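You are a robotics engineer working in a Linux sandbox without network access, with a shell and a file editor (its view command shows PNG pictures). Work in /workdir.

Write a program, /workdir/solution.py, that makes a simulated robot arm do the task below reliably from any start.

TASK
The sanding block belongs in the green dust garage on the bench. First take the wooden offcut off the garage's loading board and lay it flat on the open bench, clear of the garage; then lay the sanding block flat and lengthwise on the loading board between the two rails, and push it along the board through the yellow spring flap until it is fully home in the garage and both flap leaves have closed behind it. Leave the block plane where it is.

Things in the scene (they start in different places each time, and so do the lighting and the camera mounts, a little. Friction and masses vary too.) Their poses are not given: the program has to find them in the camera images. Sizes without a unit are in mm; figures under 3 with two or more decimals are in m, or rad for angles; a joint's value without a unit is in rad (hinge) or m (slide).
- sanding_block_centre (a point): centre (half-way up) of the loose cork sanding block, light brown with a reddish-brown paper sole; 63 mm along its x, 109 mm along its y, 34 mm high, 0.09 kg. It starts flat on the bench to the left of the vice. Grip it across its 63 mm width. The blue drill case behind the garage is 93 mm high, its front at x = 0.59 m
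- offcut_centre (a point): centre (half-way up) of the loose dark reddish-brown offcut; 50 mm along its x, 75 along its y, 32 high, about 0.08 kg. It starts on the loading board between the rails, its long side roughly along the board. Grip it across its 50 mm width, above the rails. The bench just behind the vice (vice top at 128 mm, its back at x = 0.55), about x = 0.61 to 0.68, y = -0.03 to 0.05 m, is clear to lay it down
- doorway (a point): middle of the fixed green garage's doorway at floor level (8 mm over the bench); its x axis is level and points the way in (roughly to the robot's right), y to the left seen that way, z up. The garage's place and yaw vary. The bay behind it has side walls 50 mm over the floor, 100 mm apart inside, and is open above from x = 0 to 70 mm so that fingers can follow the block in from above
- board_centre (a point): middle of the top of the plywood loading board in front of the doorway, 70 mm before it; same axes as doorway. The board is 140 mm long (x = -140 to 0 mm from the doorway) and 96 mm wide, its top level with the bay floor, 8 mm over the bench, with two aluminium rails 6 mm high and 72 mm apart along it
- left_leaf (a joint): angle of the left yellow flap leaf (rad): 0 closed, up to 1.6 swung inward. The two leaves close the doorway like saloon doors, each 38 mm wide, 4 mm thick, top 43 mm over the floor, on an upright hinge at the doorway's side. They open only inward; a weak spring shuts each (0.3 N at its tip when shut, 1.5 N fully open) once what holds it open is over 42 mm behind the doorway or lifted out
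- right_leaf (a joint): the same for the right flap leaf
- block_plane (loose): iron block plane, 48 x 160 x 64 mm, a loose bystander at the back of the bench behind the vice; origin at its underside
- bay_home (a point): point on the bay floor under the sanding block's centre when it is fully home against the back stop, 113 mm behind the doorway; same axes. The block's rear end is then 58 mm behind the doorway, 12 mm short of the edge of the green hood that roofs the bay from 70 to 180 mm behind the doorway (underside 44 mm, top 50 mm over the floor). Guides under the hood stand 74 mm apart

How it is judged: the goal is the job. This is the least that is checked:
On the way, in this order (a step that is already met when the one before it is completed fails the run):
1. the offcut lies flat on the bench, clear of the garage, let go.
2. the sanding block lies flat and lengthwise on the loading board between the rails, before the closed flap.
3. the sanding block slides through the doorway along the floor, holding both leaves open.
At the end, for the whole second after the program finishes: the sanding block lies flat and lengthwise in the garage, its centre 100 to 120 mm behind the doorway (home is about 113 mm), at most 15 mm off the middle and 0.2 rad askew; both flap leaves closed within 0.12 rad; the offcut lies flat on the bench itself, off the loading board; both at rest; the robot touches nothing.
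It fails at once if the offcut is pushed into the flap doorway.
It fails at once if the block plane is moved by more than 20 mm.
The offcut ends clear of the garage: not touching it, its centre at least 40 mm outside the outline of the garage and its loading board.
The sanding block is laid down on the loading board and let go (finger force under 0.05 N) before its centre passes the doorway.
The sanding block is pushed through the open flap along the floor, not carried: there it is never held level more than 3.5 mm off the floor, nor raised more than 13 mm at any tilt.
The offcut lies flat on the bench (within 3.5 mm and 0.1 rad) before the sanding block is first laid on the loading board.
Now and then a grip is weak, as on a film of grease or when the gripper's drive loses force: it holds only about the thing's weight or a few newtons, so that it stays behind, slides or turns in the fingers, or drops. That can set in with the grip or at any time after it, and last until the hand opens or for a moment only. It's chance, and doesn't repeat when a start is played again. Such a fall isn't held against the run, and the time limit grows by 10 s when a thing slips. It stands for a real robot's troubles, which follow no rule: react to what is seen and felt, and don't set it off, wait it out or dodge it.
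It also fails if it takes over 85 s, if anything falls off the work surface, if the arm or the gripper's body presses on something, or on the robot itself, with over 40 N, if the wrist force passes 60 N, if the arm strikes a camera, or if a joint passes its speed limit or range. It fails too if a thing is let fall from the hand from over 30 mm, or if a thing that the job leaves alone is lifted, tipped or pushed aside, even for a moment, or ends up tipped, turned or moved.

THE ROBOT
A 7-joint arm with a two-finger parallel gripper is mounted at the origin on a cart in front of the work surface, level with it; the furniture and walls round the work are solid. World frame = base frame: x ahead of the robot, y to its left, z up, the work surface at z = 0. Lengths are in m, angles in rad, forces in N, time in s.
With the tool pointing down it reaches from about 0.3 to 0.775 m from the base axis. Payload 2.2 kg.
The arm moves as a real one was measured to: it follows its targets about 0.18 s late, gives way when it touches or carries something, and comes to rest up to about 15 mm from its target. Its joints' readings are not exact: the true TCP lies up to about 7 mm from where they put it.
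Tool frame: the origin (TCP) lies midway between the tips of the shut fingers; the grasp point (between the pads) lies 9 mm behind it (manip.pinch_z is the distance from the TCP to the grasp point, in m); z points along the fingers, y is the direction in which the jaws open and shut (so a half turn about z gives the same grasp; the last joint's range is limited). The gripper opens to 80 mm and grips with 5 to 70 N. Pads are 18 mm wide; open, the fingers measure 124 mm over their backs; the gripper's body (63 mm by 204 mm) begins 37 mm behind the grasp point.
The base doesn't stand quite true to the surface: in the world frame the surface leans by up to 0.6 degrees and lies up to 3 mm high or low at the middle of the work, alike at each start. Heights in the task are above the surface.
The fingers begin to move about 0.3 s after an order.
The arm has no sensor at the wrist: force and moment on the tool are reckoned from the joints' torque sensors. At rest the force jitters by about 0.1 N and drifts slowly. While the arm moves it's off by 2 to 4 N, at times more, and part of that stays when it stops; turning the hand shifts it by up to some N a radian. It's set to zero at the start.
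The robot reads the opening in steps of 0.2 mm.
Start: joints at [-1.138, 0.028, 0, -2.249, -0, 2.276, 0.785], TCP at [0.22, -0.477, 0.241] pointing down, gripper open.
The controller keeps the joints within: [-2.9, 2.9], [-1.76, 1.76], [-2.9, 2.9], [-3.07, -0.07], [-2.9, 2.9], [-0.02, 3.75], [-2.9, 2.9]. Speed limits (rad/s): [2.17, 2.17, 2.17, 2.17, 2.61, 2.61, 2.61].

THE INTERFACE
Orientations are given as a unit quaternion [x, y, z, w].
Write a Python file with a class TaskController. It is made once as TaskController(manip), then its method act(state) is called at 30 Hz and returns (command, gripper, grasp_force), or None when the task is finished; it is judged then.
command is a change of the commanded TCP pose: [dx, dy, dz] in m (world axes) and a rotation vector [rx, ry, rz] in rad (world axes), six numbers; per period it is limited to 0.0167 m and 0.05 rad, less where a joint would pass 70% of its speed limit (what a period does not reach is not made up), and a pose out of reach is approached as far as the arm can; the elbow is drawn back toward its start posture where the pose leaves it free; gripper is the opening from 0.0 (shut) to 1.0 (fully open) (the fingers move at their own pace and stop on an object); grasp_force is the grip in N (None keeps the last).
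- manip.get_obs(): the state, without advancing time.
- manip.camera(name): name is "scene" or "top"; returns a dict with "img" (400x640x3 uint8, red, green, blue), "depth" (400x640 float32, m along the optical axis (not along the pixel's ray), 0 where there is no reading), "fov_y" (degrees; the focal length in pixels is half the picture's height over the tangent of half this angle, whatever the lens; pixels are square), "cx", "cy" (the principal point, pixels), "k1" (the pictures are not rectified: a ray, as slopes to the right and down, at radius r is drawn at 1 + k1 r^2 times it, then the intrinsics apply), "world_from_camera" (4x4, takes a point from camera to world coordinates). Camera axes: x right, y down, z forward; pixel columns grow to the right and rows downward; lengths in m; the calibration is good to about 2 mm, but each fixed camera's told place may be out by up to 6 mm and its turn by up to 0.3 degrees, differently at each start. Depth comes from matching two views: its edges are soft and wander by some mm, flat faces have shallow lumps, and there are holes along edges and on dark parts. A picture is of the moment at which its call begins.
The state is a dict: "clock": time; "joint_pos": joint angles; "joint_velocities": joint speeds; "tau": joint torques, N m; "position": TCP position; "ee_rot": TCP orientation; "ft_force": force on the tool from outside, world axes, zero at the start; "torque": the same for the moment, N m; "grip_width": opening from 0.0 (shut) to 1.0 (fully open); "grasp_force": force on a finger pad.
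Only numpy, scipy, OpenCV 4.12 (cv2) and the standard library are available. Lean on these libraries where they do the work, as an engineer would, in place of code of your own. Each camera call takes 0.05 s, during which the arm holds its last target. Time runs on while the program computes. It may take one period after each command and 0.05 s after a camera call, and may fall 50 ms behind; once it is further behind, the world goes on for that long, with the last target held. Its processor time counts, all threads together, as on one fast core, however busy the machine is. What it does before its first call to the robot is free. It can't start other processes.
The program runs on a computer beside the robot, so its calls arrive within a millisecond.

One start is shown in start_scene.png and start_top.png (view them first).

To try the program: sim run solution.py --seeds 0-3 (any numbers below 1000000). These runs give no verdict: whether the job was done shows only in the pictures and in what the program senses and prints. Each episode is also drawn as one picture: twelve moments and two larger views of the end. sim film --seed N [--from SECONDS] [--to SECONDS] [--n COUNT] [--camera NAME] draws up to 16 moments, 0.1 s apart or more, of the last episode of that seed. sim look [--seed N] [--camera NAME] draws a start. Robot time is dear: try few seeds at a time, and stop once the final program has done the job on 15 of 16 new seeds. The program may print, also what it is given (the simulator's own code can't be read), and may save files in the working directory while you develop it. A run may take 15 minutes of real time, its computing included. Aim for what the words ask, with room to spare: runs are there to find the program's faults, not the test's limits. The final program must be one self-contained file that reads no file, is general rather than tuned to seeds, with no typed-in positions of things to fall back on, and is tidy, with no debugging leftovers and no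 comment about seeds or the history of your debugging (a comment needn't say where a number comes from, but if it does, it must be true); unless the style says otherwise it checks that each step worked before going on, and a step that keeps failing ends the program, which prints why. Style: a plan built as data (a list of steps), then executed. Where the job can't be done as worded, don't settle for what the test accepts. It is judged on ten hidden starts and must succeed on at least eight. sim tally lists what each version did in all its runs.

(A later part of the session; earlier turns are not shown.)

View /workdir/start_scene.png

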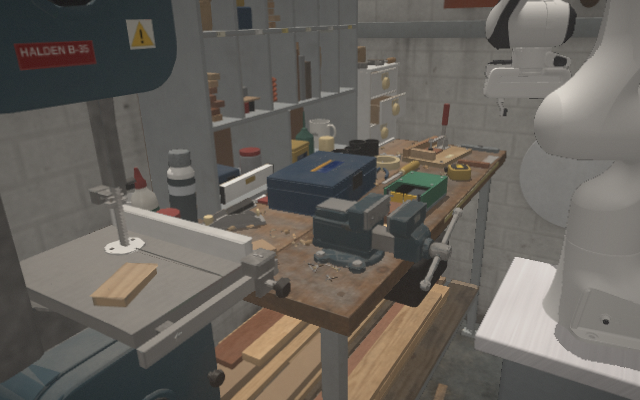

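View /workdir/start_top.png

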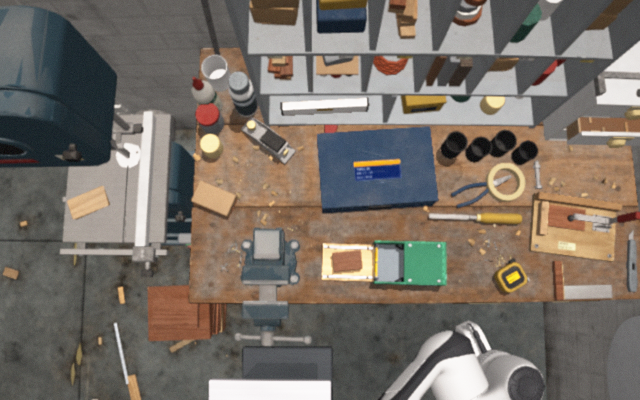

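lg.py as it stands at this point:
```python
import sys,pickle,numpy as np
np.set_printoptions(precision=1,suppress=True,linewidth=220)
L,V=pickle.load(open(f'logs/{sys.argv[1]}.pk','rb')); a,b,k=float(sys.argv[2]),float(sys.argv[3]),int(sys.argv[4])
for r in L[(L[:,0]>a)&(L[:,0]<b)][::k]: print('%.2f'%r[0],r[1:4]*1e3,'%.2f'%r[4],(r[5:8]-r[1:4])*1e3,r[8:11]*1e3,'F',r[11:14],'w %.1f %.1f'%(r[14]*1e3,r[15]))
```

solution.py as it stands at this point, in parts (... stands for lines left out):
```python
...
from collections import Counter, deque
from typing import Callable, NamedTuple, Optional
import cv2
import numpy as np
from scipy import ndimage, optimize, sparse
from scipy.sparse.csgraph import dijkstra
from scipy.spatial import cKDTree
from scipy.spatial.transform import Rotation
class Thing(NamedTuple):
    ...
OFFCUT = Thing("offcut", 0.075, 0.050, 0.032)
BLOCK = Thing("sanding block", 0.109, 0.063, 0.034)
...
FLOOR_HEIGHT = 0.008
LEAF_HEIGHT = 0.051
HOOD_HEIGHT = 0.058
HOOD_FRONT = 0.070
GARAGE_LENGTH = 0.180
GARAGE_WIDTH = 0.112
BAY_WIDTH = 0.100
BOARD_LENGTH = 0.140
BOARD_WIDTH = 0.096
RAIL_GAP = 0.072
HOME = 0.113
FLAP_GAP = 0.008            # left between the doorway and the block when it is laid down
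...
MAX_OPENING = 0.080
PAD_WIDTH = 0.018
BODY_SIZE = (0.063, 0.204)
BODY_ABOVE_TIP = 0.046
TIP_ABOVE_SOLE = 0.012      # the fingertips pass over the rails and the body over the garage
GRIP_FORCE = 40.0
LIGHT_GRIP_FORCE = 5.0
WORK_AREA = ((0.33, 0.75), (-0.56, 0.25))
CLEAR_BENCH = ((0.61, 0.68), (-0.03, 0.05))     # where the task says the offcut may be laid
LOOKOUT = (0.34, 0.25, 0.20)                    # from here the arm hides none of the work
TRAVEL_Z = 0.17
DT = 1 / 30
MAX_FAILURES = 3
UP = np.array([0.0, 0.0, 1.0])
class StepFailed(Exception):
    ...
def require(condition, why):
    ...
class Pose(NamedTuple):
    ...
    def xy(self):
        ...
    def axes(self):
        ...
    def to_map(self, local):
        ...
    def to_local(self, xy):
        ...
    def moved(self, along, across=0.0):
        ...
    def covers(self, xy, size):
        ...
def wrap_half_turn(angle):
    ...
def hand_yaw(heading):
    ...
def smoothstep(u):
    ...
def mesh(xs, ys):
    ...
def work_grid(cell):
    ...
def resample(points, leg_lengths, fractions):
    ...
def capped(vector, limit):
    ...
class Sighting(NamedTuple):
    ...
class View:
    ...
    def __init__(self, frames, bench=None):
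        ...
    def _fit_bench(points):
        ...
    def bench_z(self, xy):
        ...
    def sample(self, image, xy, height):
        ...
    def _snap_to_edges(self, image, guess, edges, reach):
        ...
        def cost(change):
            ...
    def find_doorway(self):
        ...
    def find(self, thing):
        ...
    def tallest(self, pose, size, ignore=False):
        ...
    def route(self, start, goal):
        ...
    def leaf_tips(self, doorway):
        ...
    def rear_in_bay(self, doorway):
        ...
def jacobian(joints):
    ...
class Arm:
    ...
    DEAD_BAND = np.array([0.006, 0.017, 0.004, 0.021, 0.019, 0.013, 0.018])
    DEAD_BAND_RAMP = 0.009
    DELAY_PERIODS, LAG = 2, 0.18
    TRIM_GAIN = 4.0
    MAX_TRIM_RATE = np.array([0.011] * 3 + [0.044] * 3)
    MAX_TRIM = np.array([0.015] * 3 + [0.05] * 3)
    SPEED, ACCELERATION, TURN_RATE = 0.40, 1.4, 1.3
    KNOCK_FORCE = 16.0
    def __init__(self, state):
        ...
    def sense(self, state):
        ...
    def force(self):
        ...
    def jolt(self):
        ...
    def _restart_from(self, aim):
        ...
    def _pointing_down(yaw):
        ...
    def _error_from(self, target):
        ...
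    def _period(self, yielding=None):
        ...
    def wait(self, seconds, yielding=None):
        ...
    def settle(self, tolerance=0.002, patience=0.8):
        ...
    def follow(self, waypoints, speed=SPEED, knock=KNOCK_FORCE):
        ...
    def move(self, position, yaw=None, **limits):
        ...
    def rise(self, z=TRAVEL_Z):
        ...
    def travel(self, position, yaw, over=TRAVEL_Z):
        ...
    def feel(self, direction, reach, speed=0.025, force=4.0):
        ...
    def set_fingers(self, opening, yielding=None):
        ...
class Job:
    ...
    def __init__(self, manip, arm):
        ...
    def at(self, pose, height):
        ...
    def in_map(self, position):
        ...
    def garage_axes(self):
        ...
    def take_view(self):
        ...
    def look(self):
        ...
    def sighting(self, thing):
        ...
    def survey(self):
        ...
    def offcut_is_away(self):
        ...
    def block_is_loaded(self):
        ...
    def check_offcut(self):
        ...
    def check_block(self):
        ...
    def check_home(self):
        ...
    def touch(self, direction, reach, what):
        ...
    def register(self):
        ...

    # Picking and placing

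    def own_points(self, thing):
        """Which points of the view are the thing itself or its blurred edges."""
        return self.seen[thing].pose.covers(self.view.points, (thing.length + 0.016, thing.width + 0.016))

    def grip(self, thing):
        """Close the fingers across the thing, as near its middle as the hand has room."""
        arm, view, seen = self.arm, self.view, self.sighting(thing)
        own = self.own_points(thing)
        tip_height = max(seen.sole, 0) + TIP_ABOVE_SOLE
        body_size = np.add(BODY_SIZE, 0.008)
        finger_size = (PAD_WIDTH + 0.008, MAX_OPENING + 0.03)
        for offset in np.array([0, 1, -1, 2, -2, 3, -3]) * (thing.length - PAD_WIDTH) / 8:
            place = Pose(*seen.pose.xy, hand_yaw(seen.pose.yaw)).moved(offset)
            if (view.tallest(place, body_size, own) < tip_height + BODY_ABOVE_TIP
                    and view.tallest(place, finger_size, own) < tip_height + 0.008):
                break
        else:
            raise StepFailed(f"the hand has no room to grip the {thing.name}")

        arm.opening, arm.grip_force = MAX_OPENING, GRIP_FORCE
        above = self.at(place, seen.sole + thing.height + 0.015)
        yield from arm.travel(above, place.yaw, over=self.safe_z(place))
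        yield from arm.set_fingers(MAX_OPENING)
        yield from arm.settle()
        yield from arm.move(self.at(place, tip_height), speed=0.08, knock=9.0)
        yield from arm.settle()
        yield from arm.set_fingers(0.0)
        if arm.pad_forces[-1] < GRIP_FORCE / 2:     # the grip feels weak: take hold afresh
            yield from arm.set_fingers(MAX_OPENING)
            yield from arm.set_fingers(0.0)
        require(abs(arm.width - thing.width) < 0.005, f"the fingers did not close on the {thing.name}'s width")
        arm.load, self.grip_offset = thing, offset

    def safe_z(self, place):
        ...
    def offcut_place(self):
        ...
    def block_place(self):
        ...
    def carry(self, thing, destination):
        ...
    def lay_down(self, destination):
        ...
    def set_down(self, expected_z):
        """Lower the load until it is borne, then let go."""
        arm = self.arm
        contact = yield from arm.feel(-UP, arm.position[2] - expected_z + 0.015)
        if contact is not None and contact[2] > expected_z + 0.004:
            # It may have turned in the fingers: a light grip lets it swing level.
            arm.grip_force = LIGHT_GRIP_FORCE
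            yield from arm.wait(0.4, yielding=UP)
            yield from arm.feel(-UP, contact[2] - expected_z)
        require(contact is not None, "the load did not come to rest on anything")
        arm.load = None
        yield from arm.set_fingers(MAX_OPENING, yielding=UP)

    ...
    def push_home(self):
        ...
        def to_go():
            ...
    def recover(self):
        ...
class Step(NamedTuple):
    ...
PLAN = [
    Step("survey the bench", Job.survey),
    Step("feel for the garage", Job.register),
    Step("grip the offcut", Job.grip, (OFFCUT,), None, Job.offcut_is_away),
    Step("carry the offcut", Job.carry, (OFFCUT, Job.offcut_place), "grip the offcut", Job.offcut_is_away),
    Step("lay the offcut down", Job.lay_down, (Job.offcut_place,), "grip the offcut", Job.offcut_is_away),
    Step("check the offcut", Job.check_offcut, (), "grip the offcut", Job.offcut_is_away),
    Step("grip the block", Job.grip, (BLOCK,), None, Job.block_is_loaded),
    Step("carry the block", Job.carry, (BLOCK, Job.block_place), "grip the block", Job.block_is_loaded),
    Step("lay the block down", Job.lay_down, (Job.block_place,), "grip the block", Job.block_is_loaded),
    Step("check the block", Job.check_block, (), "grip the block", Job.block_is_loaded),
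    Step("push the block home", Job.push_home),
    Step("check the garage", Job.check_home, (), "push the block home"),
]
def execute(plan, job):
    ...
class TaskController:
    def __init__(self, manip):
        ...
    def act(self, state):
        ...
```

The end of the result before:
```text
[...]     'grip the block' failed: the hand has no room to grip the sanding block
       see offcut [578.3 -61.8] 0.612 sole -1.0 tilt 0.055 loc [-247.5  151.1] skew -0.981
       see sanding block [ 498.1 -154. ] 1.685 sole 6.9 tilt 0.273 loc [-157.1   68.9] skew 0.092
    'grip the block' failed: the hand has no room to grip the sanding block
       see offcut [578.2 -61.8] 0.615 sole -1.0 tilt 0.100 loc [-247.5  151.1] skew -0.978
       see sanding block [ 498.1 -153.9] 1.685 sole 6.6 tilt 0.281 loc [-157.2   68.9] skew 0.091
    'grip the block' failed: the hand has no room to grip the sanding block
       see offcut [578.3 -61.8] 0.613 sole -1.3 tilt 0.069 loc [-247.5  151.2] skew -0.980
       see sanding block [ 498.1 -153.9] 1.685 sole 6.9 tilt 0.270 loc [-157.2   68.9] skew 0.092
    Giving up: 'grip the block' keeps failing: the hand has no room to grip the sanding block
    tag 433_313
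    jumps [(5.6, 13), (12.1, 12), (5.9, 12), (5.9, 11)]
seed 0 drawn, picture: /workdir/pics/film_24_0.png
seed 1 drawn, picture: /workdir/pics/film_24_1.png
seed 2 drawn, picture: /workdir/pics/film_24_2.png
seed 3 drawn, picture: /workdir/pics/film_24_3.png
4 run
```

```bash
cd /workdir; python3 lg.py 442_246 53.6 59.2 3
```

View /workdir/pics/film_24_3.png

```text
53.62 [ 446.3 -189.8   20.8] 1.66 [-0.7  0.9 -0.1] [1.6 3.3 0.8] F [-5.2  9.4 -0.5] w 80.0 0.0
53.73 [ 446.3 -189.8   20.8] 1.66 [0.8 0.3 0.6] [ 0.7 -0.6  0.5] F [-5.8 10.1  0.6] w 80.0 0.0
53.83 [ 446.3 -189.8   20.8] 1.66 [0.7 0.1 0.6] [ 0.8 -0.6  0.8] F [-6.   9.8  1. ] w 80.0 0.0
53.92 [ 446.3 -189.8   20.8] 1.66 [ 0.6 -0.2  0.6] [ 0.6 -0.3  2.6] F [-6.   9.2  0.6] w 80.0 0.0
54.02 [ 446.3 -189.8   20.8] 1.66 [ 0.5 -0.3  0.5] [ 0.7 -0.3  3.4] F [-5.9  9.5  0.3] w 76.6 0.0
54.12 [ 446.3 -189.8   20.8] 1.66 [ 0.5 -0.5  0.5] [ 1.1 -0.4  3.4] F [-5.8  9.9  0.1] w 67.7 0.0
54.23 [ 446.3 -189.8   20.8] 1.66 [-0.4 -0.9  0.3] [1.5 1.3 3.8] F [-5.6 11.5  0.3] w 62.6 39.9
54.33 [ 446.3 -189.8   21.5] 1.66 [-0.4 -1.  -0.3] [1.5 1.3 4.7] F [-5.5 10.7  1.4] w 62.6 39.9
54.56 [ 446.3 -189.8   30. ] 1.66 [-0.5 -1.  -8.9] [1.1 1.7 7.2] F [-7.4 10.7 -0.2] w 62.6 25.2
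54.66 [ 446.3 -189.8   44.5] 1.66 [ -0.5  -0.9 -23.1] [1.1 2.4 8.7] F [-4.8 10.  -2.4] w 62.6 25.2
54.76 [ 446.3 -189.8   59.8] 1.66 [ -0.3  -0.2 -35.1] [ 2.1  6.6 11.8] F [-6.2 11.3 -4.9] w 62.6 25.2
54.86 [ 446.3 -189.8   70.8] 1.66 [  0.8   0.6 -36.9] [ 3.7 10.  13.6] F [-4.5 11.3 -1.2] w 62.6 25.2
54.96 [ 445.7 -190.1   73.4] 1.66 [  4.    1.3 -24.5] [ 3.9  6.4 11.9] F [-3.2 11.2 -2.3] w 62.6 25.2
55.06 [ 444.1 -191.2   79.7] 1.66 [  7.2   2.9 -15.6] [ 3.5 -0.2  8.1] F [-4.8 10.4 -0.5] w 62.6 25.2
55.16 [ 441.4 -194.9   80.8] 1.68 [ 8.4  6.2 -6.6] [  2.3  -4.8 -14.1] F [-3.5 12.7 -0.6] w 62.6 25.2
55.26 [ 441.2 -195.4   78.3] 1.68 [4.6 4.6 1.4] [ -0.4  -5.2 -14.9] F [-3.7 11.3 -1.3] w 62.6 25.2
55.36 [ 441.2 -195.4   67.8] 1.68 [ 0.5  0.9 13.2] [ -3.1  -3.7 -17. ] F [-3.9 10.9  0.4] w 62.6 25.2
55.46 [ 441.2 -195.4   54.5] 1.68 [-1.5 -2.2 24.1] [ -3.8  -3.3 -23.8] F [-4.4 11.4 -0.2] w 62.6 25.2
55.56 [ 441.2 -195.4   44. ] 1.68 [-0.7 -3.4 28.5] [ -8.1 -10.7 -25. ] F [-4.3 11.1  1.2] w 62.6 25.2
55.66 [ 441.2 -195.4   41.5] 1.68 [-0.7 -2.  20.4] [-10.  -13.3 -21.9] F [-3.8 10.8  0.9] w 62.6 25.2
55.76 [ 441.2 -195.4   41.5] 1.68 [-1.1  0.1  8.7] [ -8.8  -9.4 -17.7] F [-5.8 10.9 -0.9] w 62.6 25.2
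55.86 [ 441.2 -195.4   41.5] 1.68 [-1.5  1.8  0.1] [ -4.9  -0.9 -12.6] F [-4.9 11.2 -1.2] w 62.6 25.2
55.96 [ 441.2 -195.4   41.5] 1.68 [-1.6  2.4 -4. ] [-1.9  4.5 -7. ] F [-3.8 12.  -1.4] w 62.6 25.2
56.06 [ 441.2 -195.4   41.5] 1.68 [ 0.5  1.4 -2.9] [-2.3  0.5 -1.8] F [-3.9 11.6 -0.8] w 62.6 25.2
56.16 [ 441.2 -195.4   41.5] 1.68 [ 2.  -0.1 -1.1] [-2.5 -2.8  0.5] F [-4.9 12.8 -0.6] w 62.6 25.2
56.26 [ 441.2 -195.4   41.5] 1.68 [ 0.6 -0.5 -1.1] [ 0.4  2.1 -0.9] F [-4.3 10.9 -0.7] w 62.6 25.2
56.36 [ 441.2 -195.4   39. ] 1.68 [-0.2 -0.5  1.2] [ 2.   4.9 -1.8] F [-4.3 11.9 -0.5] w 62.6 25.2
56.46 [ 441.2 -195.4   36.5] 1.68 [ 0.  -0.1  3.7] [ 2.5  4.7 -1.2] F [-4.  11.4 -0.2] w 62.6 25.2
56.56 [ 441.2 -195.4   34. ] 1.68 [-0.3  0.7  5.2] [ 3.9  6.3 -0.2] F [-3.1 10.  -1.2] w 62.6 25.2
56.66 [ 441.2 -195.4   31.5] 1.68 [-1.5  1.5  5. ] [ 6.  10.3  0. ] F [-3.3 10.5 -0.5] w 62.6 25.2
56.76 [ 441.2 -195.4   29. ] 1.68 [-1.9  1.4  4.7] [ 5.5  9.5 -0.5] F [-4.4 10.5  0.1] w 62.6 25.2
56.86 [ 441.2 -195.4   26.5] 1.68 [-1.4  0.7  5. ] [ 2.9  4.2 -1.2] F [-5.4 11.   0.5] w 62.6 25.2
56.96 [ 441.2 -195.4   24. ] 1.68 [-0.5  0.2  5.7] [-0.1 -2.1 -1.5] F [-6.2 11.1  0.5] w 62.6 25.2
57.06 [ 441.2 -195.4   21.5] 1.68 [0.1 0.  6.7] [-2.  -6.3 -1.3] F [-5.1 11.7 -0.5] w 62.6 25.2
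57.16 [ 441.2 -195.4   19. ] 1.68 [0.3 0.2 7.5] [-1.9 -6.3 -0.9] F [-4.1 11.6 -1.3] w 62.6 25.2
57.26 [ 441.2 -195.4   16.5] 1.68 [0.5 0.2 8.1] [-1.1 -4.7 -0.7] F [-4.3 11.5 -1.5] w 62.6 25.2
57.36 [ 441.2 -195.4   14. ] 1.68 [ 0.8 -0.   8.5] [-0.8 -4.  -0.9] F [-2.7 12.5  0.6] w 62.6 25.2
57.46 [ 441.2 -195.4   11.5] 1.68 [ 0.7 -0.2  8.7] [-0.6 -3.4 -1.4] F [-5.7 11.6  3.4] w 62.6 25.2
57.56 [ 441.2 -195.4    9. ] 1.68 [ 0.8 -0.4 10. ] [-0.8 -3.8 -1.7] F [-5.4 13.2  4.4] w 62.6 25.2
57.66 [ 441.2 -195.4    6.5] 1.68 [ 0.8 -0.5 11.5] [-0.8 -4.1 -1.9] F [-3.9 12.3  4.5] w 62.6 25.2
57.76 [ 441.2 -195.4    4. ] 1.68 [ 0.9 -0.6 12.6] [-0.8 -4.1 -2. ] F [-4.1 11.9  4.4] w 62.6 25.2
57.86 [ 441.2 -195.4    1.5] 1.68 [ 0.9 -0.6 13.2] [-0.7 -3.7 -2. ] F [-4.1 12.4  4.9] w 62.6 25.4
57.96 [ 441.2 -195.4   -1. ] 1.68 [ 2.4 -1.2 15.8] [-2.3 -6.7 -0.8] F [-5.  12.3  6. ] w 62.8 23.4
58.06 [ 441.2 -195.4   14.7] 1.68 [ 3.2 -1.3  0. ] [-2.6 -7.4  0. ] F [-6.9 12.5 11.9] w 62.8 26.9
58.16 [ 441.2 -195.4   14.7] 1.68 [ 2.  -0.6  0. ] [ 0.  -1.2  1.7] F [-3.8 10.2  3.5] w 62.8 24.2
58.26 [ 441.2 -195.4   14.7] 1.68 [ 1.2 -0.2  0.2] [2.1 3.2 2. ] F [-4.7 11.7  2. ] w 62.6 25.1
58.36 [ 441.2 -195.4   14.7] 1.68 [-0.1 -0.3  0.3] [2.9 4.7 0.8] F [-8.1 12.5  3.2] w 66.0 1.5
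58.46 [ 441.2 -195.4   14.7] 1.68 [-3.4 -0.6  0.6] [ 4.2  8.  -2. ] F [-6.2  9.3  0.9] w 74.9 0.0
58.56 [ 441.2 -195.4   17.5] 1.68 [-3.5 -0.4 -2.1] [ 4.   7.9 -0.4] F [-5.  10.3 -0.2] w 79.3 0.0
58.66 [ 441.2 -195.4   30.8] 1.68 [ -2.1   0.4 -15. ] [3.1 4.  2.3] F [-3.9  9.3  0.4] w 80.0 0.0
58.76 [ 441.2 -195.4   52.2] 1.68 [ -0.5   0.7 -33.6] [2.3 1.1 4.7] F [-3.7 10.2 -2. ] w 80.0 0.0
58.86 [ 441.2 -195.4   78.4] 1.68 [  0.1   0.9 -52.3] [4.9 6.6 8.8] F [-3.1 10.5 -1.5] w 80.0 0.0
58.96 [ 441.2 -195.4  106.3] 1.68 [  2.1   0.7 -64.1] [ 7.2 10.2 13.6] F [-5.5 11.4 -3.6] w 80.0 0.0
59.06 [ 441.2 -195.4  132.5] 1.68 [  5.1  -0.1 -65.1] [ 7.6  9.  18.3] F [-6.1  9.4 -1.7] w 80.0 0.0
59.16 [ 441.2 -195.4  153.8] 1.68 [  7.   -1.1 -55.8] [ 5.9  5.  20.1] F [-3.9 10.4 -0.7] w 80.0 0.0
```

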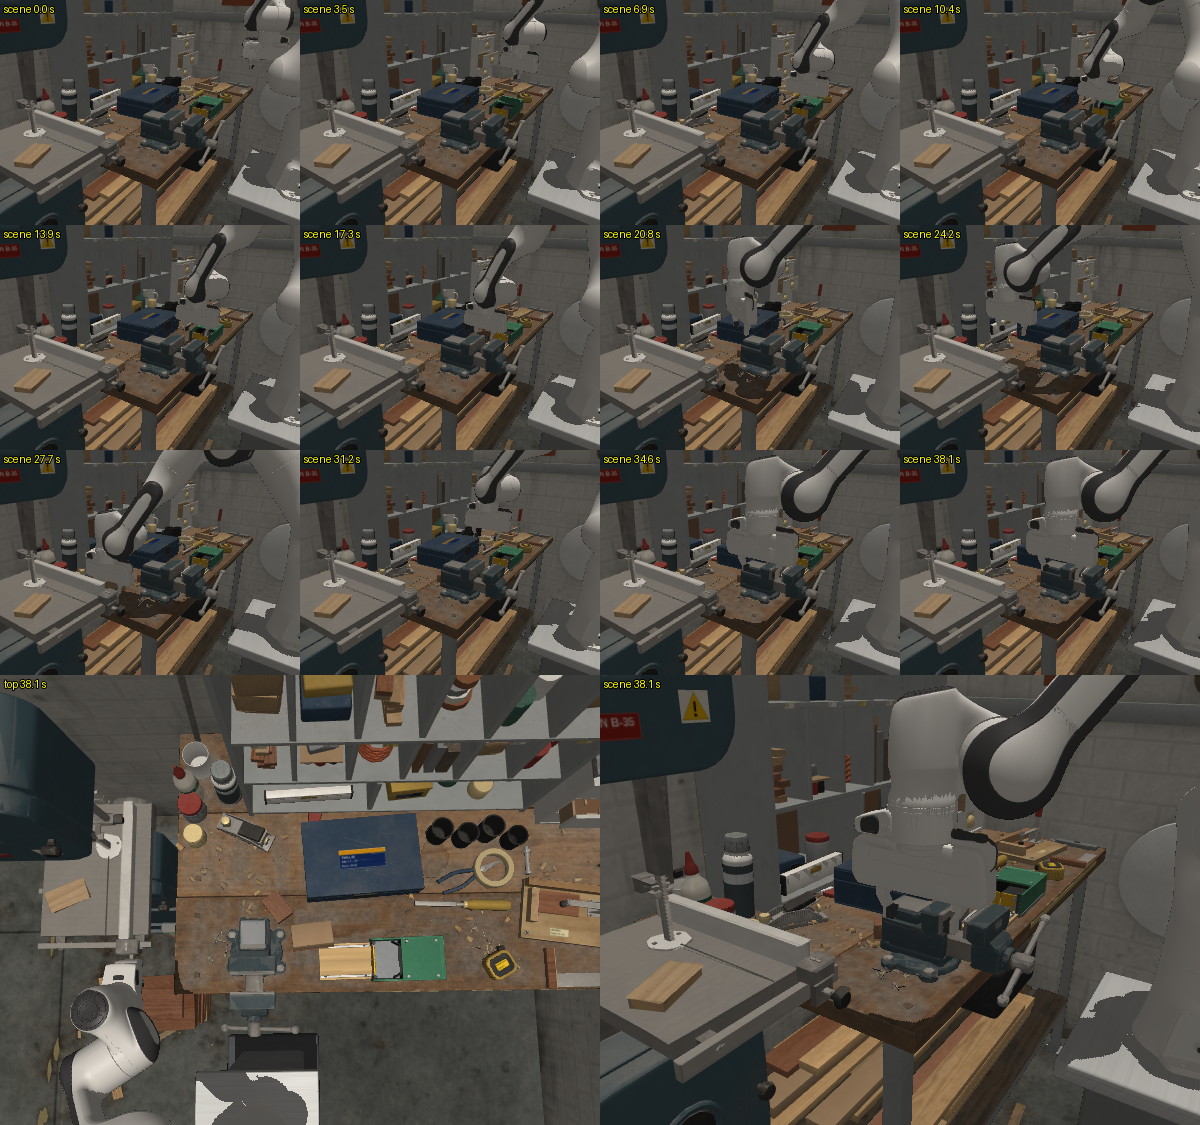

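```bash
cd /workdir; python3 - <<'E'
s=open('solution.py').read()
def R(a,b):
    global s
    assert a in s,a
    s=s.replace(a,b)
a=s.index("    def grip(self"); b=s.index("        arm.opening, arm.grip_force = MAX_OPENING")
s=s[:a]+'''    def room_to_grip(self, thing, tip_height):
        """The hand's place nearest the thing's middle that clears its surroundings, and how far
        along the thing that is."""
        pose, own = self.seen[thing].pose, self.own_points(thing)
        body_size = np.add(BODY_SIZE, 0.008)
        finger_size = (PAD_WIDTH + 0.008, MAX_OPENING + 0.03)
        for across in np.array([0, 1, -1]) * ((MAX_OPENING - thing.width) / 2 - 0.004):
            for along in np.array([0, 1, -1, 2, -2, 3, -3]) * (thing.length - PAD_WIDTH) / 8:
                place = Pose(*pose.xy, hand_yaw(pose.yaw)).moved(along, across)
                if (self.view.tallest(place, body_size, own) < tip_height + BODY_ABOVE_TIP
                        and self.view.tallest(place, finger_size, own) < tip_height + 0.008):
                    return place, along
        raise StepFailed(f"the hand has no room to grip the {thing.name}")

    def grip(self, thing):
        """Close the fingers across the thing's width."""
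        arm, seen = self.arm, self.sighting(thing)
        tip_height = max(seen.sole, 0) + TIP_ABOVE_SOLE
        place, offset = self.room_to_grip(thing, tip_height)
'''+s[b:]
R('''            yield from arm.feel(-UP, contact[2] - expected_z)
''','''            yield from arm.feel(-UP, contact[2] - expected_z)
''')
open('solution.py','w').write(s)
E
sed -n '255,700p' solution.py; awk 'length>120' solution.py
```

```text
        if guess is None:
            return None

        on_top = guess.covers(self.points, size - 0.018)
        design = np.column_stack([guess.to_local(self.points[on_top]), np.ones(on_top.sum())])
        *slope, top = np.linalg.lstsq(design, self.point_heights[on_top], rcond=None)[0]
        corners = size / 2 * np.array([(1, 1), (1, -1), (-1, -1), (-1, 1)])
        edges = [(0.9 * a + 0.1 * b, 0.1 * a + 0.9 * b, top) for a, b in zip(corners, np.roll(corners, 1, 0))]
        # Side faces, shadows and bench all count alike as "not the top", so only its outline shows.
        face = self.sample(self.colour, guess.to_map(mesh(*np.outer(size, np.linspace(-0.3, 0.3, 9)))), top)
        unlike_top = 50 * np.tanh(np.linalg.norm(self.colour - np.median(face, axis=(0, 1)), axis=-1) / 50)
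        return Sighting(self._snap_to_edges(unlike_top, guess, edges, 0.005), top - thing.height, np.hypot(*slope))

    def tallest(self, pose, size, ignore=False):
        """The greatest height within a rectangle, but for the points marked in `ignore`."""
        return self.point_heights[pose.covers(self.points, size) & ~np.asarray(ignore)].max(initial=0.0)

    def route(self, start, goal):
        """A smooth way between two map points that keeps over open bench where it can."""
        cell, count = 0.01, 40
        grid = work_grid(cell)
        height = self.sample(self.height, grid, 0.04)
        room = ndimage.distance_transform_edt((height > -0.03) & (height < 0.07)) * cell
        toll = (1 + 12 * np.exp(-room / 0.02)).ravel()
        cells = grid.reshape(-1, 2)
        a, b = cKDTree(cells).query_pairs(1.5 * cell, output_type="ndarray").T
        costs = np.linalg.norm(cells[a] - cells[b], axis=1) * (toll[a] + toll[b])
        source, target = (np.linalg.norm(cells - end, axis=1).argmin() for end in (start, goal))
        graph = sparse.csr_matrix((costs, (a, b)), shape=(len(cells),) * 2)
        toward_goal = dijkstra(graph, directed=False, indices=target, return_predecessors=True)[1]
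        chain = [source]
        while chain[-1] != target:
            chain.append(toward_goal[chain[-1]])
        way = ndimage.gaussian_filter1d(np.vstack([start, cells[chain], goal]), 2, axis=0, mode="nearest")
        way[0], way[-1] = start, goal
        return resample(way, np.linalg.norm(np.diff(way, axis=0), axis=1), np.linspace(0, 1, count))

    def leaf_tips(self, doorway):
        """How far behind the doorway the yellow of each leaf shows, close to its tip."""
        depths = np.arange(-0.008, 0.04, 0.0005)
        tips = []
        for side in (1, -1):
            strip = doorway.to_map(mesh(depths, side * np.linspace(0.006, 0.014, 5)))
            red, green, blue = self.sample(self.colour, strip, LEAF_HEIGHT).mean(axis=1).T
            tips.append(depths[np.argmax((np.minimum(red, green) - blue) / (red + green + 30))])
        return np.array(tips)

    def rear_in_bay(self, doorway):
        """How far behind the doorway the bay's grey floor gives way to the block's brown, or None."""
        depths = np.arange(0.015, HOOD_FRONT - 0.003, 0.0005)
        strip = doorway.to_map(mesh(depths, np.linspace(-0.02, 0.02, 15)))
        red, _, blue = self.sample(self.colour, strip, FLOOR_HEIGHT + BLOCK.height).mean(axis=1).T
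        warmth = (red - blue) / (red + blue + 10)
        if warmth.max() < 0.12:
            return None
        return depths[np.argmax(warmth > warmth.max() / 2)]


# ---------------------------------------------------------------- moving

def jacobian(joints):
    """The tool's twist per joint speed, from the arm's link dimensions (modified DH)."""
    links = zip((0, 0, 0, 0.0825, -0.0825, 0, 0.088), (0.333, 0, 0.316, 0, 0.384, 0, 0.219), (0, -1, 1, 1, -1, 1, 1))
    frame, frames = np.eye(4), []
    for angle, (a, d, twist) in zip(joints, links):
        c, s, straight = np.cos(angle), np.sin(angle), 1 - abs(twist)
        frame = frame @ [[c, -s, 0, a], [s * straight, c * straight, -twist, -twist * d],
                         [s * twist, c * twist, straight, straight * d], [0, 0, 0, 1]]
        frames.append(frame[:3])
    axes, origins = np.array(frames)[..., 2], np.array(frames)[..., 3]
    return np.hstack([np.cross(axes, origins[-1] - origins), axes]).T


class Arm:
    """Drives the downward-pointing hand. Every motion is a generator that yields once a period.

    The arm is soft and its joints stick. So each joint is ordered a little past the aim, by most
    of its dead band, and a slow trim takes out what is left: the difference between the reading
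    and where an arm that merely lags would be.
    """
    DEAD_BAND = np.array([0.006, 0.017, 0.004, 0.021, 0.019, 0.013, 0.018])
    DEAD_BAND_RAMP = 0.009
    DELAY_PERIODS, LAG = 2, 0.18
    TRIM_GAIN = 4.0
    MAX_TRIM_RATE = np.array([0.011] * 3 + [0.044] * 3)
    MAX_TRIM = np.array([0.015] * 3 + [0.05] * 3)
    SPEED, ACCELERATION, TURN_RATE = 0.40, 1.4, 1.3
    KNOCK_FORCE = 16.0

    def __init__(self, state):
        self.forces = deque(maxlen=16)
        self.track = deque(maxlen=6)
        self.pad_forces = deque(maxlen=9)
        self.sense(state)
        self.sent_position, self.sent_rotation = self.position.copy(), self.rotation
        heading = self.rotation.apply([1, 0, 0])
        self.trim = np.zeros(6)
        self._restart_from(np.r_[self.position, np.arctan2(heading[1], heading[0])])
        self.opening, self.grip_force = MAX_OPENING, GRIP_FORCE
        self.load = None

    def sense(self, state):
        self.position = np.array(state["position"])
        self.rotation = Rotation.from_quat(state["ee_rot"])
        self.joints = state["joint_pos"]
        self.width = state["grip_width"] * MAX_OPENING
        self.pad_forces.append(state["grasp_force"])
        self.forces.append(np.array(state["ft_force"]))
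        self.track.append(self.position)

    @property
    def force(self):
        return np.mean(list(self.forces)[-4:], axis=0)

    @property
    def jolt(self):
        """The change of force over the last half second, which leaves out the reading's drift."""
        return np.linalg.norm(self.force - np.mean(list(self.forces)[:4], axis=0))

    def _restart_from(self, aim):
        self.aim = aim.copy()       # x, y, z, yaw
        self.expected = aim.copy()
        self.pending = deque([aim.copy()] * self.DELAY_PERIODS)

    @staticmethod
    def _pointing_down(yaw):
        return Rotation.from_euler("xz", [np.pi, yaw])

    def _error_from(self, target):
        turn = self._pointing_down(target[3]) * self.rotation.inv()
        return np.r_[target[:3] - self.position, turn.as_rotvec()]

    def _period(self, yielding=None):
        """One period toward the aim; nothing is corrected along the direction `yielding`."""
        if self.load is not None and (self.width < self.load.width - 0.008 or max(self.pad_forces) < 0.1):
            lost, self.load = self.load, None
            raise StepFailed(f"the {lost.name} slipped out of the fingers")
        error = self._error_from(self.expected)
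        if yielding is not None:
            error[:3] -= yielding * (error[:3] @ yielding)
        self.trim += np.clip(self.TRIM_GAIN * error, -self.MAX_TRIM_RATE, self.MAX_TRIM_RATE) * DT
        self.trim = np.clip(self.trim, -self.MAX_TRIM, self.MAX_TRIM)
        twists = jacobian(self.joints)
        joints_to_go = np.linalg.pinv(twists) @ self._error_from(self.aim)
        correction = self.trim + twists @ (self.DEAD_BAND * np.tanh(joints_to_go / self.DEAD_BAND_RAMP))
        self.pending.append(self.aim.copy())
        self.expected += (self.pending.popleft() - self.expected) * DT / self.LAG

        wanted = Rotation.from_rotvec(correction[3:]) * self._pointing_down(self.aim[3])
        shift = capped(self.aim[:3] + correction[:3] - self.sent_position, 0.0165)
        turn = capped((wanted * self.sent_rotation.inv()).as_rotvec(), 0.049)
        self.sent_position = self.sent_position + shift
        self.sent_rotation = Rotation.from_rotvec(turn) * self.sent_rotation
        yield np.r_[shift, turn], self.opening / MAX_OPENING, self.grip_force

    def wait(self, seconds, yielding=None):
        for _ in range(round(seconds / DT)):
            yield from self._period(yielding)

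    def settle(self, tolerance=0.002, patience=0.8):
        """Wait until the hand stays near the aim; up and down it may be off by twice as much."""
        for _ in range(round(patience / DT)):
            misses = (np.array(self.track)[-3:] - self.aim[:3]) * (1, 1, 0.5)
            if np.linalg.norm(misses, axis=1).max() < tolerance:
                return
            yield from self._period()

    def follow(self, waypoints, speed=SPEED, knock=KNOCK_FORCE):
        """Move through rows of (x, y, z, yaw), starting and ending at rest; stop at a knock."""
        points = np.vstack([self.aim, waypoints])
        legs = np.diff(points, axis=0)
        lengths = np.maximum(np.linalg.norm(legs[:, :3], axis=1), np.abs(legs[:, 3]) * speed / self.TURN_RATE)
        seconds = max(1.5 * lengths.sum() / speed, np.sqrt(6 * lengths.sum() / self.ACCELERATION), DT)
        clock = np.linspace(0, 1, int(np.ceil(seconds / DT)) + 1)[1:]
        self.forces = deque(list(self.forces)[-4:], self.forces.maxlen)
        for self.aim in resample(points, lengths, smoothstep(clock)):
            yield from self._period()
            if self.jolt > knock:
                self._restart_from(np.r_[self.position, self.expected[3]])
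                self.trim[:] = 0
                raise StepFailed("the hand ran into something")

    def move(self, position, yaw=None, **limits):
        yield from self.follow([[*position, self.aim[3] if yaw is None else yaw]], **limits)

    def rise(self, z=TRAVEL_Z):
        if self.aim[2] < z:
            yield from self.move([*self.aim[:2], z], knock=np.inf)

    def travel(self, position, yaw, over=TRAVEL_Z):
        """Up, across at the z given, and down to the position."""
        yield from self.rise(over)
        yield from self.move([*position[:2], max(over, position[2])], yaw)
        if position[2] < over:
            yield from self.settle(tolerance=0.008, patience=0.5)
            yield from self.move(position)

    def feel(self, direction, reach, speed=0.025, force=4.0):
        """Creep on until the hand is stopped. Returns where, or None if `reach` is used up."""
        start, force_before, stopped = self.position, self.force, False
        for _ in range(round((reach + 0.03) / speed / DT)):
            self.aim[:3] += direction * speed * DT
            yield from self._period(yielding=direction)
            resistance = (force_before - self.force) @ direction
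            pace = (self.track[-1] - self.track[0]) @ direction / ((len(self.track) - 1) * DT)
            stopped = (resistance > force and pace < 0.25 * speed) or resistance > force + 10
            if stopped or (self.position - start) @ direction > reach:
                break
        lead = direction * ((self.aim[:3] - self.position) @ direction)
        self._restart_from(self.aim - np.r_[lead, 0])
        return self.position if stopped else None

    def set_fingers(self, opening, yielding=None):
        """Order an opening and wait until the fingers have reached it or stopped on something."""
        self.opening = opening
        widths = deque(maxlen=5)
        for period in range(round(2.5 / DT)):
            if abs(self.width - opening) < 0.0015:
                return
            widths.append(self.width)
            if period * DT > 0.6 and np.ptp(widths) < 0.0005:
                return
            yield from self._period(yielding)


# ---------------------------------------------------------------- the steps

class Job:
    """What is known about the bench, and the steps that the plan is made of."""

    def __init__(self, manip, arm):
        self.manip, self.arm = manip, arm
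        self.view = None
        self.seen = {}
        self.doorway = None
        self.shut_leaf_tips = None
        self.map_to_arm = np.zeros(3)
        self.grip_offset = 0.0      # of the fingers from the held thing's middle, along the hand's x
        self.block_rear = None      # along the doorway's x

    def at(self, pose, height):
        """The arm's coordinates of a place in the map."""
        return np.r_[pose.xy, self.view.bench_z(pose.xy) + height] + self.map_to_arm

    def in_map(self, position):
        return (position - self.map_to_arm)[:2]

    def garage_axes(self):
        return np.column_stack([self.doorway.axes, np.zeros(2)])

    # Looking

    def take_view(self):
        frames = []
        for _ in range(5):
            frames.append(self.manip.camera("top"))
            yield from self.arm.wait(DT)
        self.view = View(frames, self.view.bench if self.view else None)
        self.seen = {thing: self.view.find(thing) for thing in (OFFCUT, BLOCK)}

    def look(self):
        yield from self.arm.travel(LOOKOUT, np.pi / 2)
        yield from self.arm.settle(tolerance=0.006)
        yield from self.take_view()

    def sighting(self, thing):
        require(self.seen[thing], f"the {thing.name} is nowhere to be seen lying on its broad face")
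        return self.seen[thing]

    def survey(self):
        yield from self.take_view()
        self.doorway = self.view.find_doorway()
        self.shut_leaf_tips = self.view.leaf_tips(self.doorway)
        self.map_to_arm[2] = -self.view.bench_z(self.doorway.xy)
        for thing in (OFFCUT, BLOCK):
            self.sighting(thing)

    def offcut_is_away(self):
        offcut = self.seen[OFFCUT]
        if offcut is None or abs(offcut.sole) > 0.005 or offcut.tilt > 0.2:
            return False
        outline = self.doorway.moved((GARAGE_LENGTH - BOARD_LENGTH) / 2)
        size = np.array([GARAGE_LENGTH + BOARD_LENGTH, GARAGE_WIDTH])
        return not outline.covers(offcut.pose.xy, size + 2 * 0.06)

    def block_is_loaded(self):
        block = self.seen[BLOCK]
        if block is None:
            return False
        if abs(block.sole - FLOOR_HEIGHT) + block.tilt * BLOCK.width / 2 > 0.0045:    # rides on a rail
            return False
        along, across = self.doorway.to_local(block.pose.xy)
        skew = wrap_half_turn(block.pose.yaw - self.doorway.yaw)
        reach_across = abs(across) + (BLOCK.width + BLOCK.length * abs(skew)) / 2
        front = along + BLOCK.length / 2
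        return reach_across < RAIL_GAP / 2 + 0.002 and BLOCK.length - BOARD_LENGTH < front < 0

    def check_offcut(self):
        yield from self.look()
        require(self.offcut_is_away(), "the offcut does not lie flat and clear of the garage")

    def check_block(self):
        yield from self.look()
        if self.block_is_loaded():
            return
        miss = self.doorway.to_local(self.sighting(BLOCK).pose.xy)[1]
        if abs(miss) < 0.012:       # aim that much to the other side next time
            self.map_to_arm -= miss * self.garage_axes()[1]
        raise StepFailed("the block does not lie flat between the rails")

    def check_home(self):
        yield from self.look()
        rear = self.view.rear_in_bay(self.doorway)
        require(rear is not None and rear > HOME - BLOCK.length / 2 - 0.010, "the block is not seen at home")
        ajar = self.view.leaf_tips(self.doorway) - self.shut_leaf_tips
        require(np.all(np.abs(ajar) < 0.004), "a flap leaf stands open")

    # Feeling for the garage

    def touch(self, direction, reach, what):
        yield from self.arm.settle(tolerance=0.003)
        contact = yield from self.arm.feel(direction, reach)
        require(contact is not None, f"the fingers did not meet {what}")
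        return contact

    def register(self):
        """Touch the hood's top and edge and both walls of the bay with shut fingers."""
        arm, (inward, left) = self.arm, self.garage_axes()
        hood, bay = self.doorway.moved(HOOD_FRONT + 0.03), self.doorway.moved(HOOD_FRONT / 2)
        probe_height = HOOD_HEIGHT - 0.015
        arm.opening = 0.0
        yield from arm.travel(self.at(hood, HOOD_HEIGHT + 0.018), hand_yaw(hood.yaw))
        top = yield from self.touch(-UP, 0.035, "the hood")
        self.map_to_arm[2] += top[2] - self.at(hood, HOOD_HEIGHT)[2]

        yield from arm.travel(self.at(bay, probe_height), hand_yaw(bay.yaw), over=top[2] + 0.012)
        edge = yield from self.touch(inward, 0.05, "the hood's edge")
        slip = (edge - self.at(self.doorway.moved(HOOD_FRONT - PAD_WIDTH / 2), 0)) @ inward
        require(abs(slip) < 0.022, "the hood's edge is not felt where it was seen")
        self.map_to_arm += slip * inward

        yield from arm.move(self.at(bay.moved(0, 0.02), probe_height), speed=0.1)
        left_wall = yield from self.touch(left, 0.045, "the bay's left wall")
        yield from arm.move(left_wall - (BAY_WIDTH - 0.040) * left, speed=0.1)
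        right_wall = yield from self.touch(-left, 0.035, "the bay's right wall")
        span = (left_wall - right_wall) @ left
        require(BAY_WIDTH - 0.038 < span < BAY_WIDTH, "the bay does not feel as wide as it is")
        self.map_to_arm += left * (((left_wall + right_wall) / 2 - self.at(bay, 0)) @ left)
        yield from arm.move(self.at(bay, HOOD_HEIGHT + 0.03))

    # Picking and placing

    def own_points(self, thing):
        """Which points of the view are the thing itself or its blurred edges."""
        return self.seen[thing].pose.covers(self.view.points, (thing.length + 0.016, thing.width + 0.016))

    def room_to_grip(self, thing, tip_height):
        """The hand's place nearest the thing's middle that clears its surroundings, and how far
        along the thing that is."""
        pose, own = self.seen[thing].pose, self.own_points(thing)
        body_size = np.add(BODY_SIZE, 0.008)
        finger_size = (PAD_WIDTH + 0.008, MAX_OPENING + 0.03)
        for across in np.array([0, 1, -1]) * ((MAX_OPENING - thing.width) / 2 - 0.004):
            for along in np.array([0, 1, -1, 2, -2, 3, -3]) * (thing.length - PAD_WIDTH) / 8:
                place = Pose(*pose.xy, hand_yaw(pose.yaw)).moved(along, across)
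                if (self.view.tallest(place, body_size, own) < tip_height + BODY_ABOVE_TIP
                        and self.view.tallest(place, finger_size, own) < tip_height + 0.008):
                    return place, along
        raise StepFailed(f"the hand has no room to grip the {thing.name}")

    def grip(self, thing):
        """Close the fingers across the thing's width."""
        arm, seen = self.arm, self.sighting(thing)
        tip_height = max(seen.sole, 0) + TIP_ABOVE_SOLE
        place, offset = self.room_to_grip(thing, tip_height)
        arm.opening, arm.grip_force = MAX_OPENING, GRIP_FORCE
        above = self.at(place, seen.sole + thing.height + 0.015)
        yield from arm.travel(above, place.yaw, over=self.safe_z(place))
        yield from arm.set_fingers(MAX_OPENING)
        yield from arm.settle()
        yield from arm.move(self.at(place, tip_height), speed=0.08, knock=9.0)
        yield from arm.settle()
        yield from arm.set_fingers(0.0)
        if arm.pad_forces[-1] < GRIP_FORCE / 2:     # the grip feels weak: take hold afresh
            yield from arm.set_fingers(MAX_OPENING)
            yield from arm.set_fingers(0.0)
        require(abs(arm.width - thing.width) < 0.005, f"the fingers did not close on the {thing.name}'s width")
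        arm.load, self.grip_offset = thing, offset

    def safe_z(self, place):
        """A z at which the empty hand can go straight from where it is to over this place."""
        here = self.in_map(self.arm.aim[:3])
        way = place.xy - here
        strip = Pose(*(here + way / 2), np.arctan2(way[1], way[0]))
        size = (np.linalg.norm(way) + 0.08, BODY_SIZE[1] + 0.03)
        return min(TRAVEL_Z, self.at(place, self.view.tallest(strip, size) + 0.025)[2])

    def offcut_place(self):
        """Turned so that the hand's long body runs along the vice's back and not into it."""
        return Pose(*np.mean(CLEAR_BENCH, axis=1), 0.0), 0.0

    def block_place(self):
        centre = self.doorway.moved(-FLAP_GAP - BLOCK.length / 2)
        return Pose(*centre.xy, hand_yaw(centre.yaw)), FLOOR_HEIGHT

    def carry(self, thing, destination):
        """Take the thing over open bench, no higher than needed, to just above its destination."""
        arm, view = self.arm, self.view
        goal, floor = destination(self)
        goal = goal.moved(self.grip_offset)
        way = view.route(self.in_map(arm.aim[:3]), goal.xy)
        yaws = arm.aim[3] + (goal.yaw - arm.aim[3]) * smoothstep(np.linspace(-1, 1, len(way)))
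        poses = [Pose(*xy, yaw) for xy, yaw in zip(way, yaws)]
        own = self.own_points(thing)
        load_size, body_size = (thing.length + 0.02, thing.width + 0.02), np.add(BODY_SIZE, 0.03)
        heights = [max(view.tallest(pose.moved(-self.grip_offset), load_size, own) + TIP_ABOVE_SOLE + 0.022,
                       view.tallest(pose, body_size, own) - BODY_ABOVE_TIP + 0.015) for pose in poses]
        heights = ndimage.uniform_filter1d(ndimage.maximum_filter1d(heights, 9), 7)
        yield from arm.rise(self.at(poses[0], heights[0])[2])
        yield from arm.follow([[*self.at(pose, h), pose.yaw] for pose, h in zip(poses, heights)], speed=0.3)
        yield from arm.move(self.at(goal, floor + TIP_ABOVE_SOLE + 0.02), speed=0.15, knock=12.0)

    def lay_down(self, destination):
        goal, floor = destination(self)
        yield from self.arm.settle(tolerance=0.0015)
        yield from self.set_down(self.at(goal, floor + TIP_ABOVE_SOLE)[2])

    def set_down(self, expected_z):
        """Lower the load until it is borne, then let go."""
        arm = self.arm
        contact = yield from arm.feel(-UP, arm.position[2] - expected_z + 0.015)
        if contact is not None and contact[2] > expected_z + 0.004:
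            # It may have turned in the fingers: a light grip lets it swing level.
            arm.grip_force = LIGHT_GRIP_FORCE
            yield from arm.wait(0.4, yielding=UP)
            yield from arm.feel(-UP, contact[2] - expected_z)
        require(contact is not None, "the load did not come to rest on anything")
        arm.load = None
        yield from arm.set_fingers(MAX_OPENING, yielding=UP)

    # Pushing

    def push_home(self):
        """Push the block's rear end with shut fingers until it meets the back stop."""
        arm, (inward, _) = self.arm, self.garage_axes()
        if self.block_is_loaded():      # else an earlier push has felt where it is
```

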